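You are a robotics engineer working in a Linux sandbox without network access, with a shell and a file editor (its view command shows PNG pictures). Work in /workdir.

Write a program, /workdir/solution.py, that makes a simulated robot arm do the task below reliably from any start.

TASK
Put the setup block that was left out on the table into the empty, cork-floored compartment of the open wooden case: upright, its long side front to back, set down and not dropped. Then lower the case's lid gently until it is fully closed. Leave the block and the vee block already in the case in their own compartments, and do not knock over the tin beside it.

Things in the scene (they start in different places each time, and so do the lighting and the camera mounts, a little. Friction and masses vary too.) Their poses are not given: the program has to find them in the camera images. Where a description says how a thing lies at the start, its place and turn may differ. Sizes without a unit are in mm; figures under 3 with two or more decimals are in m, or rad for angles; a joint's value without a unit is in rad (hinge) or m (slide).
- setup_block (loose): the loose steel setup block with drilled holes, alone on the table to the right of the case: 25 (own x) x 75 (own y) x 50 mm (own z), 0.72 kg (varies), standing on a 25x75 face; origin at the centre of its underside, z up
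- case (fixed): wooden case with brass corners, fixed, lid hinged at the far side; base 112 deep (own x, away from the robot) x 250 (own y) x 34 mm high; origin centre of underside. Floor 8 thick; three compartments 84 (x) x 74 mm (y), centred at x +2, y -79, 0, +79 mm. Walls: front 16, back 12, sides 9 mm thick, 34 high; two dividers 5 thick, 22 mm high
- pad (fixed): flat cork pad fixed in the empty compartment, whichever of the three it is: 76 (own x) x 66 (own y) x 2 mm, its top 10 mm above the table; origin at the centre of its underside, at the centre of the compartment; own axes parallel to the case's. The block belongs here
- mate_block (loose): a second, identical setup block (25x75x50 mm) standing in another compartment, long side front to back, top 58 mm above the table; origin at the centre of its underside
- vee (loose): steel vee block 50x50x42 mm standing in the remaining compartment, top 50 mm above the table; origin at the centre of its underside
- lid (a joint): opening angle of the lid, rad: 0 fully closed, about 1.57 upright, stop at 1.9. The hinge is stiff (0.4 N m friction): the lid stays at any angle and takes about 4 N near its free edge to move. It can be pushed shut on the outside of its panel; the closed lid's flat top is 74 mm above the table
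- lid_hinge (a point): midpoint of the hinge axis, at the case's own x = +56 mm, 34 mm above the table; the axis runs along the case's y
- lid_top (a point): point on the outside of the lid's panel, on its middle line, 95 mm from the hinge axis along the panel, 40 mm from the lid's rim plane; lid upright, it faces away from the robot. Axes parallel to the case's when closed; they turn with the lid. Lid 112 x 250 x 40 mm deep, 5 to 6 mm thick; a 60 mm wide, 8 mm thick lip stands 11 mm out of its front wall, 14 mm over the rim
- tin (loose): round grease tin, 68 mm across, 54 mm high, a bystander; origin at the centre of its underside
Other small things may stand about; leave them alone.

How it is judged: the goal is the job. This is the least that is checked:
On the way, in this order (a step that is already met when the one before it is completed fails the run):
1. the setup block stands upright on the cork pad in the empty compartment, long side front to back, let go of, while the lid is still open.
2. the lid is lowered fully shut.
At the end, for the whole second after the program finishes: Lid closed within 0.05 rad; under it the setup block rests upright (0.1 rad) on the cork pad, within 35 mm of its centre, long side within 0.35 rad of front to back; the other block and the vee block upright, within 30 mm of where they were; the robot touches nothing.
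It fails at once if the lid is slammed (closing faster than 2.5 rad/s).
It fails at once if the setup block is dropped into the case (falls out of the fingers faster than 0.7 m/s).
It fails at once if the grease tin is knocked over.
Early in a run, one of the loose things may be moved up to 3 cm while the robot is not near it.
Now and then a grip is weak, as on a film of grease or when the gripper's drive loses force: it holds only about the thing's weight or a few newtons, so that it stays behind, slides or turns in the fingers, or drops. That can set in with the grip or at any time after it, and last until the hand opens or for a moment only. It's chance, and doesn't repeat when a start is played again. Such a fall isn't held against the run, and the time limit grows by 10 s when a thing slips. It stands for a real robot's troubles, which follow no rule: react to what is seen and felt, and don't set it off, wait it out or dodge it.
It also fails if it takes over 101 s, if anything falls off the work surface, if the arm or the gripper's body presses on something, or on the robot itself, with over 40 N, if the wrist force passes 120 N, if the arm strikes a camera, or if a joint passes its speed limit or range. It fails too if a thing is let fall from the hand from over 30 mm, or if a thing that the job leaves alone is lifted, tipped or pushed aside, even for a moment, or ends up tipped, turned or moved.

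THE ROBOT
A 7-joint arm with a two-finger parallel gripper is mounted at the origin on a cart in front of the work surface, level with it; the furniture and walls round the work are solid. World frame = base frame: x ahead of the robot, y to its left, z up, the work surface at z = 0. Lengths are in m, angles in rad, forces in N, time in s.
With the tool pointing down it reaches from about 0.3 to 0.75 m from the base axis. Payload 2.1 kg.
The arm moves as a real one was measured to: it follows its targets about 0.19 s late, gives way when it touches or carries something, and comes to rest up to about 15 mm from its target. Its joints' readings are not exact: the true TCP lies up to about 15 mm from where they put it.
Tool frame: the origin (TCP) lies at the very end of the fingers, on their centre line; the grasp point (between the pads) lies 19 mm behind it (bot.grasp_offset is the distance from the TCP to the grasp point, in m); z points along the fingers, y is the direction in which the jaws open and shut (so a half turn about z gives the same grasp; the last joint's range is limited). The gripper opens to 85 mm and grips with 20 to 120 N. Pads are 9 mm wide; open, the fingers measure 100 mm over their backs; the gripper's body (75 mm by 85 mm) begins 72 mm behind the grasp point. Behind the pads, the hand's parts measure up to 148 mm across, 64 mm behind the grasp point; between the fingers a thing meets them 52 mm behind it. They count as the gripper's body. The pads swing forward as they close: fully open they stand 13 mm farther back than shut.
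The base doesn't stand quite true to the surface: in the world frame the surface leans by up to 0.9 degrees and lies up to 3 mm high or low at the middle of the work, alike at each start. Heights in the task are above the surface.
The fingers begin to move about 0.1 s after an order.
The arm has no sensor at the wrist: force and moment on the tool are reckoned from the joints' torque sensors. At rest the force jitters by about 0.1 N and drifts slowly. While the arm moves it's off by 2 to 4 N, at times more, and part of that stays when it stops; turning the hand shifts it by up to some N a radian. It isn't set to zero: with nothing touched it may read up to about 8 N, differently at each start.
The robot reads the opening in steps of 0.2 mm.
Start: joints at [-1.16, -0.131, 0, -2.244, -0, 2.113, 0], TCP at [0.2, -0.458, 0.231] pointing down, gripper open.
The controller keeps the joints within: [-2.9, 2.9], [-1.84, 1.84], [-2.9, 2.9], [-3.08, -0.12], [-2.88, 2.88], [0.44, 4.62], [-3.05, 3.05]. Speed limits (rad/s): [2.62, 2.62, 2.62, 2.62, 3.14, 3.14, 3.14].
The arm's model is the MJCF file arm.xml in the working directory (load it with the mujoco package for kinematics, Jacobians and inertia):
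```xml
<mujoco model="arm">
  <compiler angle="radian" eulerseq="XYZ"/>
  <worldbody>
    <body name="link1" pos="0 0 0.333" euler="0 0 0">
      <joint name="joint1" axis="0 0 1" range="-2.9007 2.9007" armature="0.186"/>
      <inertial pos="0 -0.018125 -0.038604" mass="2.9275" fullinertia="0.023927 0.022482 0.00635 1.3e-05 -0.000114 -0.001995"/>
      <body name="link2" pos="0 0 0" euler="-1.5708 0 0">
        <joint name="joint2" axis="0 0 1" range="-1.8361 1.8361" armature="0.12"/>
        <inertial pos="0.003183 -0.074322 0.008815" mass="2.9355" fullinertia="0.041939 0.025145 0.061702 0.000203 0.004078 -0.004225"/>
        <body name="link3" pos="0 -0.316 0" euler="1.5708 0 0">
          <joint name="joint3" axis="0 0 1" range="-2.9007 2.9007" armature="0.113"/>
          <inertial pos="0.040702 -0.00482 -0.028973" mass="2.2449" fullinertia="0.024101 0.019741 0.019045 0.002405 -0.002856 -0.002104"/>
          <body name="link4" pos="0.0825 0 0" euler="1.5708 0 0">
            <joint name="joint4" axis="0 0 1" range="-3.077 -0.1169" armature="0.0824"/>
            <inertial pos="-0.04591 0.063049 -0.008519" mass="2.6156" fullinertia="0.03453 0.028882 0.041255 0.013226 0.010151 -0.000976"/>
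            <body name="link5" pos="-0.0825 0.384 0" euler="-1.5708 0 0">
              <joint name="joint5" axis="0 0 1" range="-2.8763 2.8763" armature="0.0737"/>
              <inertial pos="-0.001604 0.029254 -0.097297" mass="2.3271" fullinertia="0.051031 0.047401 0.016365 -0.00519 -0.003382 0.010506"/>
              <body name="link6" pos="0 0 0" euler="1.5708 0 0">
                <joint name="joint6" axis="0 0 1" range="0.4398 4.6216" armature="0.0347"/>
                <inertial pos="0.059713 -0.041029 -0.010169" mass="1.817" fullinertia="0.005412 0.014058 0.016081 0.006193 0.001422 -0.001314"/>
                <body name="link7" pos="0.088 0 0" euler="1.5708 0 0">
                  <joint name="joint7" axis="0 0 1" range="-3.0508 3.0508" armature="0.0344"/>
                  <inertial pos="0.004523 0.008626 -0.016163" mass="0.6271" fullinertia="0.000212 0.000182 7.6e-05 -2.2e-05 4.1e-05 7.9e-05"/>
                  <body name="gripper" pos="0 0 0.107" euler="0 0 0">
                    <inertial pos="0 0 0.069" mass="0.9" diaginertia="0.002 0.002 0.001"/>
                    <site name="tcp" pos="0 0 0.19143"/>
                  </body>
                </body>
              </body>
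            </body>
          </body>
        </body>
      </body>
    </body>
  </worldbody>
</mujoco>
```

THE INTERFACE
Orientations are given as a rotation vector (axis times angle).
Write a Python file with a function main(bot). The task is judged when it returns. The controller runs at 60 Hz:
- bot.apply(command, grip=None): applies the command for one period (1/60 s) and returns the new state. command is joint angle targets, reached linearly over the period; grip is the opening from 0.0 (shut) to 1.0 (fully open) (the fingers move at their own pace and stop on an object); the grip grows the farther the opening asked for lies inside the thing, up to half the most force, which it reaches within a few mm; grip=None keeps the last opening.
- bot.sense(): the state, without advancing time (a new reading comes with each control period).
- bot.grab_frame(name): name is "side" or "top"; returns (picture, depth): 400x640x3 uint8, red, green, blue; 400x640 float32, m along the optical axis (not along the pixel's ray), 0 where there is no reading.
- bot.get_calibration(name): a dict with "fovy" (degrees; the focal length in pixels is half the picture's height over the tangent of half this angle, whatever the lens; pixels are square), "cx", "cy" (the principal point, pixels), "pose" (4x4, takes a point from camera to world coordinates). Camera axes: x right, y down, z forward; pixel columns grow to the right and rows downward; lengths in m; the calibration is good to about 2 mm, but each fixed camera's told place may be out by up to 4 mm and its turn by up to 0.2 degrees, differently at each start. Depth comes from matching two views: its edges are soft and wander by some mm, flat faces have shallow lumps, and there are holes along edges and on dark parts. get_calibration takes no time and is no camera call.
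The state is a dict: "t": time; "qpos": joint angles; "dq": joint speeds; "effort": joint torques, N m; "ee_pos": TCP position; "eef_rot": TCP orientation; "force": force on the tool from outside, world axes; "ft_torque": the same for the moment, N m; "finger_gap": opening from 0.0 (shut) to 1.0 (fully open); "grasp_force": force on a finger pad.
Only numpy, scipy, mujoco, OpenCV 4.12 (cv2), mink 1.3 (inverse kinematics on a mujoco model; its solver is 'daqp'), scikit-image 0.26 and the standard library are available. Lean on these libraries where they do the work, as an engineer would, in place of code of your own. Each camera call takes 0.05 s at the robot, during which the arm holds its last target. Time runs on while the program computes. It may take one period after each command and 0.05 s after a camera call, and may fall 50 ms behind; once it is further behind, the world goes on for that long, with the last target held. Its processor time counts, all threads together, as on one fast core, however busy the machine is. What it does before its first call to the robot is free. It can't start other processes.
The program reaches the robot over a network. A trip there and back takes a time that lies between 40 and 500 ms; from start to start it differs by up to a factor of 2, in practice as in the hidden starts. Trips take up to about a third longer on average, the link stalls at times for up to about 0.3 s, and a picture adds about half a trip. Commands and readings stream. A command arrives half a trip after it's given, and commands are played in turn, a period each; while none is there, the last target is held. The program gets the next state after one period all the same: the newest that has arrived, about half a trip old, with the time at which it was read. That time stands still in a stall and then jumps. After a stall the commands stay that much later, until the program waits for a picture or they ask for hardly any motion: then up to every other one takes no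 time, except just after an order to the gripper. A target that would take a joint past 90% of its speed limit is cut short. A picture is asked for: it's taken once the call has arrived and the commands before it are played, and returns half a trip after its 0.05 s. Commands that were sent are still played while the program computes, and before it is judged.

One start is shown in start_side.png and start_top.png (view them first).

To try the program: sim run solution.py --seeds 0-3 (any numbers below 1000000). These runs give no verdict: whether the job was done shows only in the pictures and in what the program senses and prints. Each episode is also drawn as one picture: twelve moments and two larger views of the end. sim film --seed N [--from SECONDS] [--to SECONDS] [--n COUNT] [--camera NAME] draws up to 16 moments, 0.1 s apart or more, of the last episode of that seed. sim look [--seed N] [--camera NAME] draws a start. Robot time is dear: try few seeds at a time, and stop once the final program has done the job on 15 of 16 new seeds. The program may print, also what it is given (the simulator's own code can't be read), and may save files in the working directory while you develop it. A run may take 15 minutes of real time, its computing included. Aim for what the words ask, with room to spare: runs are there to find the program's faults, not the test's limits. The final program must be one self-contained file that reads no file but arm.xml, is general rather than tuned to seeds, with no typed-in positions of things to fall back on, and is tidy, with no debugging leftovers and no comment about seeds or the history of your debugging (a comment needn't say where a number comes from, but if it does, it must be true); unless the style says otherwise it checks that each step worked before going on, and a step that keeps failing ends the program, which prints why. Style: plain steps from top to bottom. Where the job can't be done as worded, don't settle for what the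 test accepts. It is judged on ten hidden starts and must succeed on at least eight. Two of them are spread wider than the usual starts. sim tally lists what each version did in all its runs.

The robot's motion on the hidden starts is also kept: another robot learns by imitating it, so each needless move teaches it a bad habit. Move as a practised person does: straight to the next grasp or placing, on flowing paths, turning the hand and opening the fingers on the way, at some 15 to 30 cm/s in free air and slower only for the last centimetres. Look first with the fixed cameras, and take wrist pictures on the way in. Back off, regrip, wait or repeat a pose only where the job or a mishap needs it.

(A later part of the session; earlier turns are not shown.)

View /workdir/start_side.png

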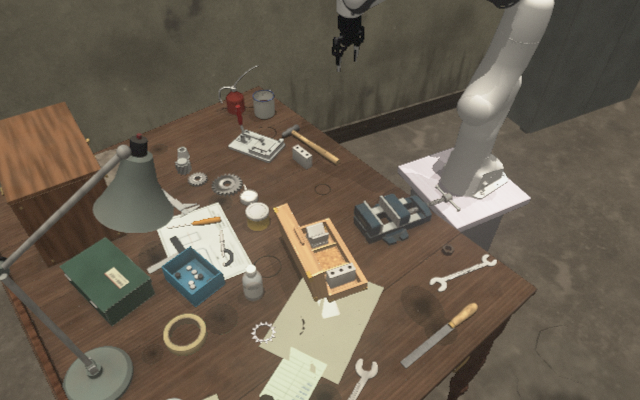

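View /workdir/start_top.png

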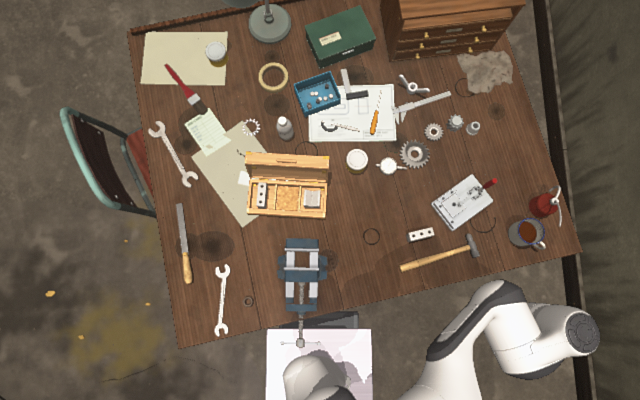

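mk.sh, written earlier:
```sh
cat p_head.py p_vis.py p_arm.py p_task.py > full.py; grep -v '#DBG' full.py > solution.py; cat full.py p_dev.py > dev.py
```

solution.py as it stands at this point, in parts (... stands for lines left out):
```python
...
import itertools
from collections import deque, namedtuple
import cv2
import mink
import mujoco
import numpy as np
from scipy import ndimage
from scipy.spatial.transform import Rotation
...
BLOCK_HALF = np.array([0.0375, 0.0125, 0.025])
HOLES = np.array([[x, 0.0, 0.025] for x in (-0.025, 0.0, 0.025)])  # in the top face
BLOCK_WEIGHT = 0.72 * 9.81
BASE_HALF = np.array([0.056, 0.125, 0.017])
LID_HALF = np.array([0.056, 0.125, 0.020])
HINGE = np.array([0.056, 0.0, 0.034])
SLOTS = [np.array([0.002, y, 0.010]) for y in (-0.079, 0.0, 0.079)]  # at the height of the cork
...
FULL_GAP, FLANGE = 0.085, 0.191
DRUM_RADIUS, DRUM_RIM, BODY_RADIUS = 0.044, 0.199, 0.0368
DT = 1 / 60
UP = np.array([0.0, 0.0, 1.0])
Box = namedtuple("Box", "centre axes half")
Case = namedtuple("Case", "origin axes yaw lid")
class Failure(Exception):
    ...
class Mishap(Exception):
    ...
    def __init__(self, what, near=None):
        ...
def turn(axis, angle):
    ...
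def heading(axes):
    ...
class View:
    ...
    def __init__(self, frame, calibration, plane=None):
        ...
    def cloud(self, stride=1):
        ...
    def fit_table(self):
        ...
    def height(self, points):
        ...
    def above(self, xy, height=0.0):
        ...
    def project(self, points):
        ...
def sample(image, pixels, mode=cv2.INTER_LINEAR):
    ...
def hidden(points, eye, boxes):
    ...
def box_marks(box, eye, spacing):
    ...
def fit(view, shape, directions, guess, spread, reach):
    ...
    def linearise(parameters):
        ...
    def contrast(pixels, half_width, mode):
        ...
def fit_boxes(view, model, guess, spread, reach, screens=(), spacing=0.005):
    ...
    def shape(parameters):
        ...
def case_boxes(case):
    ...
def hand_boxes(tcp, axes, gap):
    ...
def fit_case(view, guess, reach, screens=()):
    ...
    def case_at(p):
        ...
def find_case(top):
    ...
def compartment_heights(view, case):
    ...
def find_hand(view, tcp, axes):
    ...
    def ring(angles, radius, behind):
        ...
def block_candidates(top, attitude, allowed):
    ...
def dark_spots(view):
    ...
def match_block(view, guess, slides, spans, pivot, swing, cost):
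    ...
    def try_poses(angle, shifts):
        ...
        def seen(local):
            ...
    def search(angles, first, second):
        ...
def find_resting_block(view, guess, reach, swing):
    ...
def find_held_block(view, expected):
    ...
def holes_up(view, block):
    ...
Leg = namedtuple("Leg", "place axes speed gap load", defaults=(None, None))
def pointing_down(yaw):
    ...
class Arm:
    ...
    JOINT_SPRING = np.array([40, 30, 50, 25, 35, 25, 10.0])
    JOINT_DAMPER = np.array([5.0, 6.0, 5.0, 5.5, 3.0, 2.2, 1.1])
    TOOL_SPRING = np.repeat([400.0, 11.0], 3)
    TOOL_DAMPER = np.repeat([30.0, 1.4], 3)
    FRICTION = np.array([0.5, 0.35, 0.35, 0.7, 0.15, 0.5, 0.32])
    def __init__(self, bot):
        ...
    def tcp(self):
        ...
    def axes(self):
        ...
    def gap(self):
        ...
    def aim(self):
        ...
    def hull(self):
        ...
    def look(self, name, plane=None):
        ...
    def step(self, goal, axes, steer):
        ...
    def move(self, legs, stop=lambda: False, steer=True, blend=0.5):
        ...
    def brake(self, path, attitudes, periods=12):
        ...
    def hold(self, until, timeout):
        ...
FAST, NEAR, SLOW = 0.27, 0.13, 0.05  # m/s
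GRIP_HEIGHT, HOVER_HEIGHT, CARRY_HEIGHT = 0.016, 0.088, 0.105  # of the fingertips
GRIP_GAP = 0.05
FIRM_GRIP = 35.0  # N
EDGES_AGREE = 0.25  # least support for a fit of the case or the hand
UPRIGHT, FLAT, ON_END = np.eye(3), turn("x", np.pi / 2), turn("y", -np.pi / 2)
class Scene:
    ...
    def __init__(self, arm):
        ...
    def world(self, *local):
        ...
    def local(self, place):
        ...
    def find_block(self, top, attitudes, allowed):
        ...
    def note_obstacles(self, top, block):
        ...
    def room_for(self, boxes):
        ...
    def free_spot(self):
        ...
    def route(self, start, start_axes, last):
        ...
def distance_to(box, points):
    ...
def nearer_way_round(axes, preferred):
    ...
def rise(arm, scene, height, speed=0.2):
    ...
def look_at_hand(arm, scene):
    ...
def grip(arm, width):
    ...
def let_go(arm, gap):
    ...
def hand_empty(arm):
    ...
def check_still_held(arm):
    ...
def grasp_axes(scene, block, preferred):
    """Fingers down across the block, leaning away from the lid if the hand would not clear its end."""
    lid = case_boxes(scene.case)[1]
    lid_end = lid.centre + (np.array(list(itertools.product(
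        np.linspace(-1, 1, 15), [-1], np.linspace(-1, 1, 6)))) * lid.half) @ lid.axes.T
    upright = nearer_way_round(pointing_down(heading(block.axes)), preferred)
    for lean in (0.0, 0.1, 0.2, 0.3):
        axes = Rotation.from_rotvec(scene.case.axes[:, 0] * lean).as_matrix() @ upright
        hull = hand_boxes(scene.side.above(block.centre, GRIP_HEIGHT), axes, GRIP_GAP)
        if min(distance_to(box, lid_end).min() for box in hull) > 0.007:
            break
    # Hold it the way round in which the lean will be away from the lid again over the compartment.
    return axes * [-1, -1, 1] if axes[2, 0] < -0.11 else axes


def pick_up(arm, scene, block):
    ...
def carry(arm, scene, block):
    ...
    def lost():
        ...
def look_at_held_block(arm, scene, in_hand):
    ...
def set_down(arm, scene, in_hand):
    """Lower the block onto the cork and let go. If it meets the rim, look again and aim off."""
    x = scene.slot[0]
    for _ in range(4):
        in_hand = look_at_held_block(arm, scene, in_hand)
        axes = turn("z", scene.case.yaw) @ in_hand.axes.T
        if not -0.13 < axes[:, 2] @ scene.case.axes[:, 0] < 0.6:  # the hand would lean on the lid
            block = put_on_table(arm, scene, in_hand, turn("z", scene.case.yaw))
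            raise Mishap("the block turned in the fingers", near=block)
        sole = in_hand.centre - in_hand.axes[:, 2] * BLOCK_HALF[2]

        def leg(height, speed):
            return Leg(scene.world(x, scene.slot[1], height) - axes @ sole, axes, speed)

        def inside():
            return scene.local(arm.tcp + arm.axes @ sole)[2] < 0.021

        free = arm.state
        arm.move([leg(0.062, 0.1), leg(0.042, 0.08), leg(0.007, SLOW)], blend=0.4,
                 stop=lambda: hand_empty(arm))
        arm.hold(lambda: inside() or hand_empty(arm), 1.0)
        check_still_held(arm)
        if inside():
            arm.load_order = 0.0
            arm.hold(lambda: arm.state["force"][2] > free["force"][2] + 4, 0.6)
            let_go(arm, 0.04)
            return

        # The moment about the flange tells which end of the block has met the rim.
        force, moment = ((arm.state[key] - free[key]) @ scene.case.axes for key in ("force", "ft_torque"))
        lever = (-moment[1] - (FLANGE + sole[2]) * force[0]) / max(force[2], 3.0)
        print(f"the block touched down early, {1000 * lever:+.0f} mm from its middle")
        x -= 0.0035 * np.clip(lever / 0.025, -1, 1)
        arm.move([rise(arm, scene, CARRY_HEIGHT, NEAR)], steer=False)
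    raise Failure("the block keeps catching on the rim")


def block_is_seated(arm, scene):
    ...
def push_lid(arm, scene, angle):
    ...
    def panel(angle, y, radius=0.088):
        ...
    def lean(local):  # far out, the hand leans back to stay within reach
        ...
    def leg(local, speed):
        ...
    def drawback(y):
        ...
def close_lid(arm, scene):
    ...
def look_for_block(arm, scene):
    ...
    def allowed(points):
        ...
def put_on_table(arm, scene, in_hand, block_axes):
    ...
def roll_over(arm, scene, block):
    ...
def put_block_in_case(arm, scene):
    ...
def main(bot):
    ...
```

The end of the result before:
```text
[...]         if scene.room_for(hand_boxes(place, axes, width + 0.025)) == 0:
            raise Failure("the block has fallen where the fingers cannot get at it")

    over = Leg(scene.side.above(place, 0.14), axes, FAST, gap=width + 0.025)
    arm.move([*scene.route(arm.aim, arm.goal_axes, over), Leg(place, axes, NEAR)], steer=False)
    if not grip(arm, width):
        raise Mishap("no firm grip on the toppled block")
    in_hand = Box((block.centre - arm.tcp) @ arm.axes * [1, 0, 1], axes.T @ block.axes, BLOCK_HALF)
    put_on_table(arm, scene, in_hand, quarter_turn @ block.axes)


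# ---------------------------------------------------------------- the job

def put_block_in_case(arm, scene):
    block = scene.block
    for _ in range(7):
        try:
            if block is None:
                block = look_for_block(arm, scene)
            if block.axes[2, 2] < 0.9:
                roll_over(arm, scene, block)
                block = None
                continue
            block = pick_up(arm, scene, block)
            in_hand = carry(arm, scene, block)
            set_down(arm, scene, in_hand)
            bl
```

```bash
cd /workdir; python - <<'E'
s=open('p_task.py').read()
s=s.replace('''    # Hold it the way round in which the lean will be away from the lid again over the compartment.
    return axes * [-1, -1, 1] if axes[2, 0] < -0.11 else axes
''','''    return axes
''')
s=s.replace("the block turned in the fingers","the block hung askew in the fingers")
open('p_task.py','w').write(s)
E
sh mk.sh; grep -n -i 'seed\|DBG\|debug' solution.py; sim run solution.py --seeds 300-307 | grep -v 'drawn\|printed'
```

```bash
cd /workdir; sim run solution.py --seeds 308-315 | grep -v 'drawn\|printed'; ls pics | tail -20
```

```text
seed 300: ran (22.31 s, 1.67 s of it while the program computed)
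  peaks (forces smoothed over 0.04 s; joint_speed as a share of its limit): {'wrist_N': 16.51, 'joint_speed': 0.38}
    done: the block is in its compartment and the lid is shut
seed 301: ran (22.38 s, 1.57 s of it while the program computed)
  peaks (forces smoothed over 0.04 s; joint_speed as a share of its limit): {'wrist_N': 14.48, 'joint_speed': 0.44}
    done: the block is in its compartment and the lid is shut
seed 302: ran (21.32 s, 2.02 s of it while the program computed)
  peaks (forces smoothed over 0.04 s; joint_speed as a share of its limit): {'wrist_N': 13.77, 'joint_speed': 0.44}
    done: the block is in its compartment and the lid is shut
seed 303: ran (21.09 s, 1.65 s of it while the program computed)
  peaks (forces smoothed over 0.04 s; joint_speed as a share of its limit): {'wrist_N': 14.39, 'joint_speed': 0.42}
    done: the block is in its compartment and the lid is shut
seed 304: ran (19.58 s, 0.93 s of it while the program computed)
  peaks (forces smoothed over 0.04 s; joint_speed as a share of its limit): {'wrist_N': 16.89, 'joint_speed': 0.41}
    done: the block is in its compartment and the lid is shut
seed 305: ran (20.76 s, 2.03 s of it while the program computed)
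  peaks (forces smoothed over 0.04 s; joint_speed as a share of its limit): {'wrist_N': 16.16, 'joint_speed': 0.43}
    done: the block is in its compartment and the lid is shut
seed 306: ran (21.86 s, 0.94 s of it while the program computed)
  peaks (forces smoothed over 0.04 s; joint_speed as a share of its limit): {'wrist_N': 15.32, 'joint_speed': 0.46}
    done: the block is in its compartment and the lid is shut
seed 307: ran (21.17 s, 1.07 s of it while the program computed)
  peaks (forces smoothed over 0.04 s; joint_speed as a share of its limit): {'wrist_N': 15.79, 'joint_speed': 0.41}
    done: the block is in its compartment and the lid is shut
8 run
```

```text
seed 308: ran (21.34 s, 1.62 s of it while the program computed)
  peaks (forces smoothed over 0.04 s; joint_speed as a share of its limit): {'wrist_N': 14.25, 'joint_speed': 0.42}
    done: the block is in its compartment and the lid is shut
seed 309: ran (22.07 s, 1.77 s of it while the program computed)
  peaks (forces smoothed over 0.04 s; joint_speed as a share of its limit): {'wrist_N': 15.6, 'joint_speed': 0.42}
    done: the block is in its compartment and the lid is shut
seed 310: ran (22.86 s, 2.52 s of it while the program computed)
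  peaks (forces smoothed over 0.04 s; joint_speed as a share of its limit): {'wrist_N': 17.15, 'joint_speed': 0.45}
    done: the block is in its compartment and the lid is shut
seed 311: ran (21.13 s, 1.48 s of it while the program computed)
  peaks (forces smoothed over 0.04 s; joint_speed as a share of its limit): {'wrist_N': 13.33, 'joint_speed': 0.49}
    done: the block is in its compartment and the lid is shut
seed 312: ran (20.14 s, 1.12 s of it while the program computed)
  peaks (forces smoothed over 0.04 s; joint_speed as a share of its limit): {'wrist_N': 14.41, 'joint_speed': 0.46}
    done: the block is in its compartment and the lid is shut
seed 313: ran (19.64 s, 1.27 s of it while the program computed)
  peaks (forces smoothed over 0.04 s; joint_speed as a share of its limit): {'wrist_N': 15.07, 'joint_speed': 0.44}
    done: the block is in its compartment and the lid is shut
seed 314: ran (19.42 s, 1.04 s of it while the program computed)
  peaks (forces smoothed over 0.04 s; joint_speed as a share of its limit): {'wrist_N': 16.51, 'joint_speed': 0.38}
    done: the block is in its compartment and the lid is shut
seed 315: ran (19.43 s, 0.86 s of it while the program computed)
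  peaks (forces smoothed over 0.04 s; joint_speed as a share of its limit): {'wrist_N': 16.34, 'joint_speed': 0.38}
    done: the block is in its compartment and the lid is shut
8 run
film_60_206.png
film_60_207.png
film_68_300.png
film_68_301.png
film_68_302.png
film_68_303.png
film_68_304.png
film_68_305.png
film_68_306.png
film_68_307.png
film_76_308.png
film_76_309.png
film_76_310.png
film_76_311.png
film_76_312.png
film_76_313.png
film_76_314.png
film_76_315.png
part_0_13.png
part_1_105.png
```

```bash
cd /workdir; python - <<'E'
import cv2,glob,numpy as np
T=[]
for f in sorted(glob.glob('pics/film_*_3[01][0-9].png'),key=lambda s:s[-7:]):
    I=cv2.imread(f)
    def c(k):
        y,x=225*(k//4),300*(k%4);return cv2.resize(I[y+80:y+210,x+95:x+215],(240,260),interpolation=cv2.INTER_CUBIC)
    t=np.hstack([c(0),c(8),I[835:1095,790:1030]]);cv2.putText(t,f[-7:-4],(4,20),0,.7,(0,255,255),2);T.append(t)
for n,k in (('a',0),('b',8)): cv2.imwrite(n+'.png',np.vstack([np.hstack(T[i:i+2]) for i in range(k,k+8,2)]))
E
sim tally | tail -25
```

View /workdir/a.png

View /workdir/b.png

```text
versions 1-6: 30 runs
version 7, fb.py: 2 runs, on seeds 3,8; peak wrist force 14 N, highest fall 0 mm, largest shift of a thing to be left alone 0 mm
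version 8, fc.py: 2 runs, on seeds 9,11; peak wrist force 16 N, highest fall 59 mm, largest shift of a thing to be left alone 0 mm
version 9, fa.py: 2 runs, on seeds 11-12; peak wrist force 14 N, highest fall 50 mm, largest shift of a thing to be left alone 0 mm
version 10, fd.py: 2 runs, on seeds 3,5; peak wrist force 17 N, highest fall 0 mm, largest shift of a thing to be left alone 0 mm
version 11, fe.py: 2 runs, on seeds 3,8; peak wrist force 16 N, highest fall 3 mm, largest shift of a thing to be left alone 0 mm
version 12, solution.py: 8 runs, on seeds 100-107; peak wrist force 17 N, highest fall 0 mm, largest shift of a thing to be left alone 0 mm
version 13, dev.py: 1 runs, on seeds 105; peak wrist force 18 N, highest fall 0 mm, largest shift of a thing to be left alone 0 mm
version 14, dev.py: 1 runs, on seeds 105; peak wrist force 17 N, highest fall 0 mm, largest shift of a thing to be left alone 0 mm
version 15, ff.py: 1 runs, on seeds 105; peak wrist force 15 N, highest fall 0 mm, largest shift of a thing to be left alone 0 mm
version 16, dev.py: 1 runs, on seeds 105; peak wrist force 16 N, highest fall 0 mm, largest shift of a thing to be left alone 0 mm
version 17, solution.py: 8 runs, on seeds 200-207; peak wrist force 16 N, highest fall 0 mm, largest shift of a thing to be left alone 0 mm
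version 18, solution.py as it stands: 16 runs, on seeds 300-315; peak wrist force 17 N, highest fall 0 mm, largest shift of a thing to be left alone 0 mm
```

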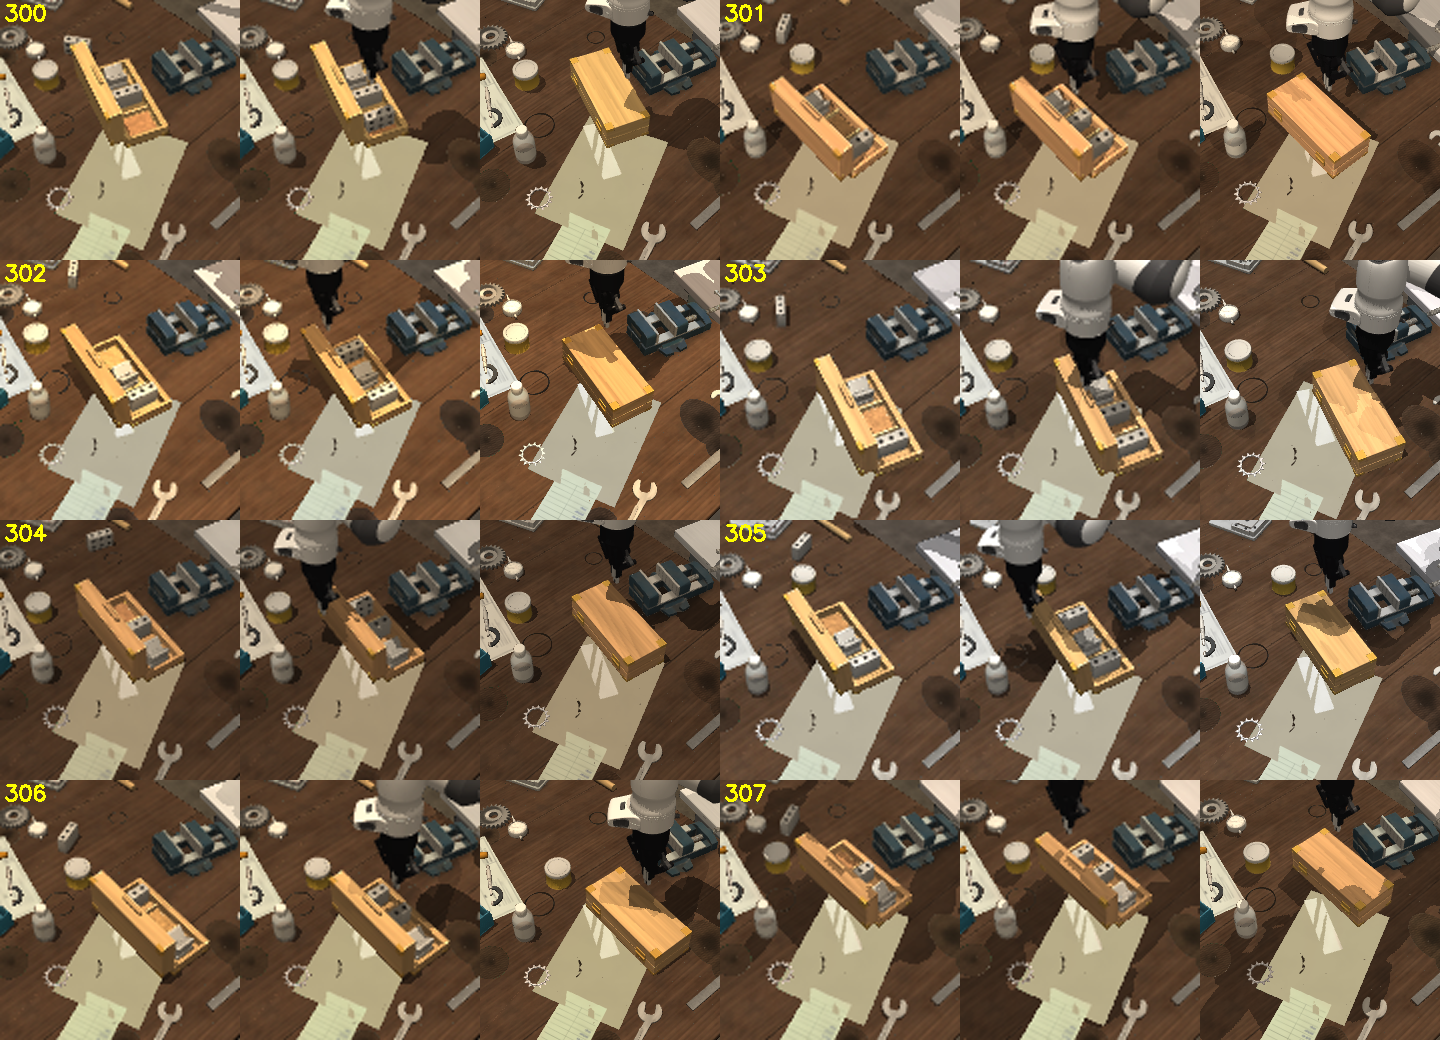

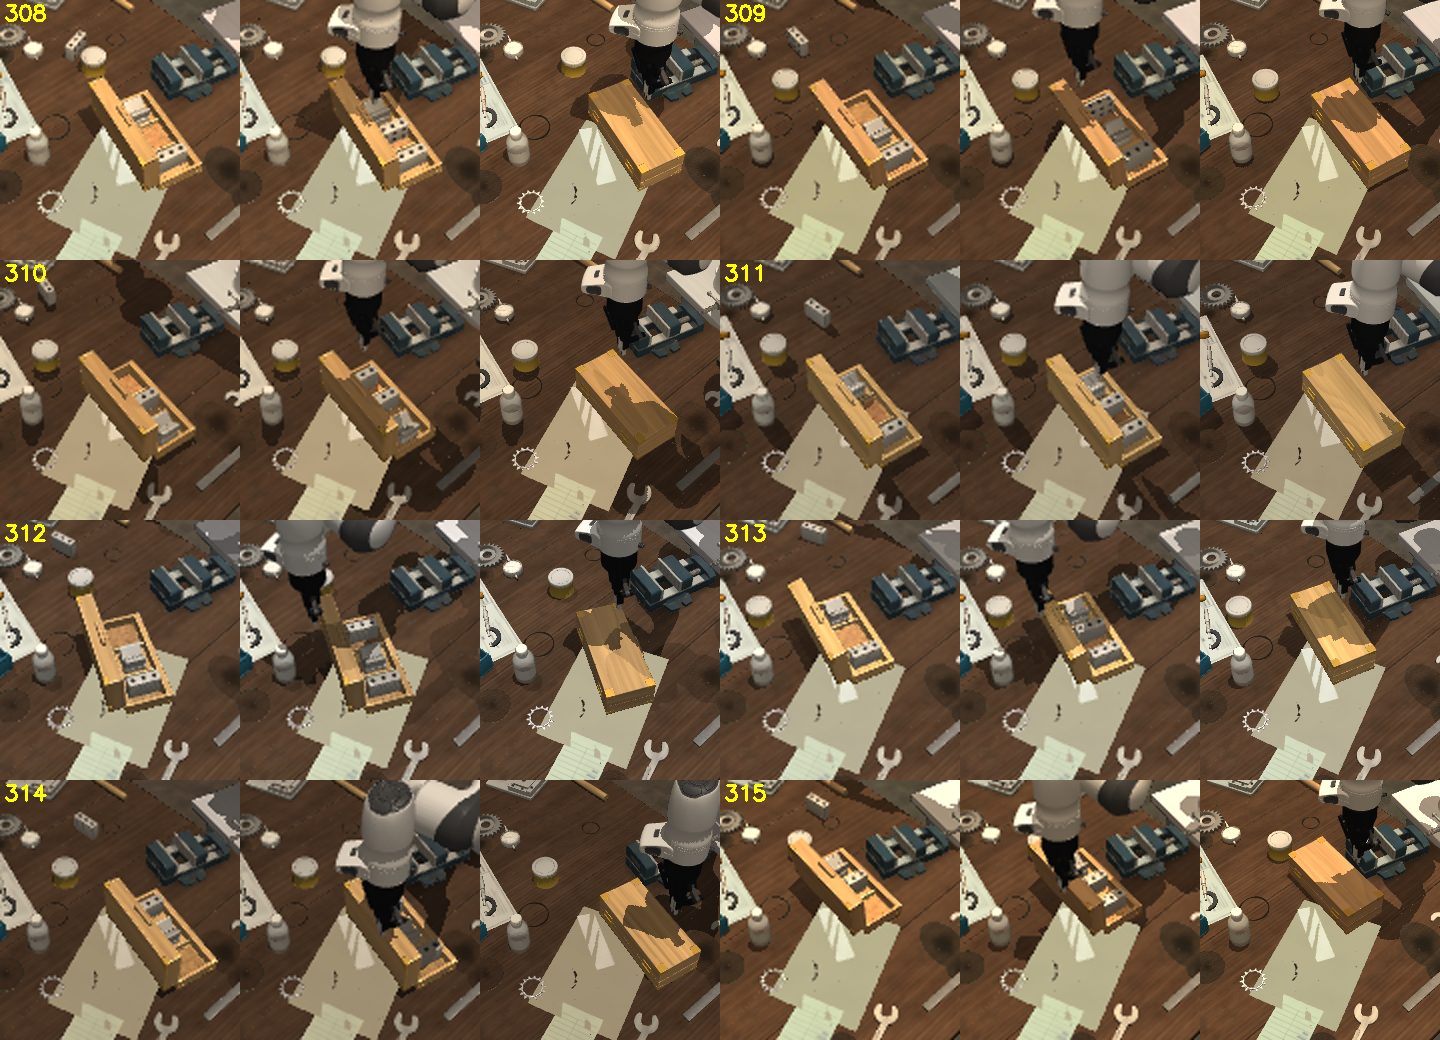

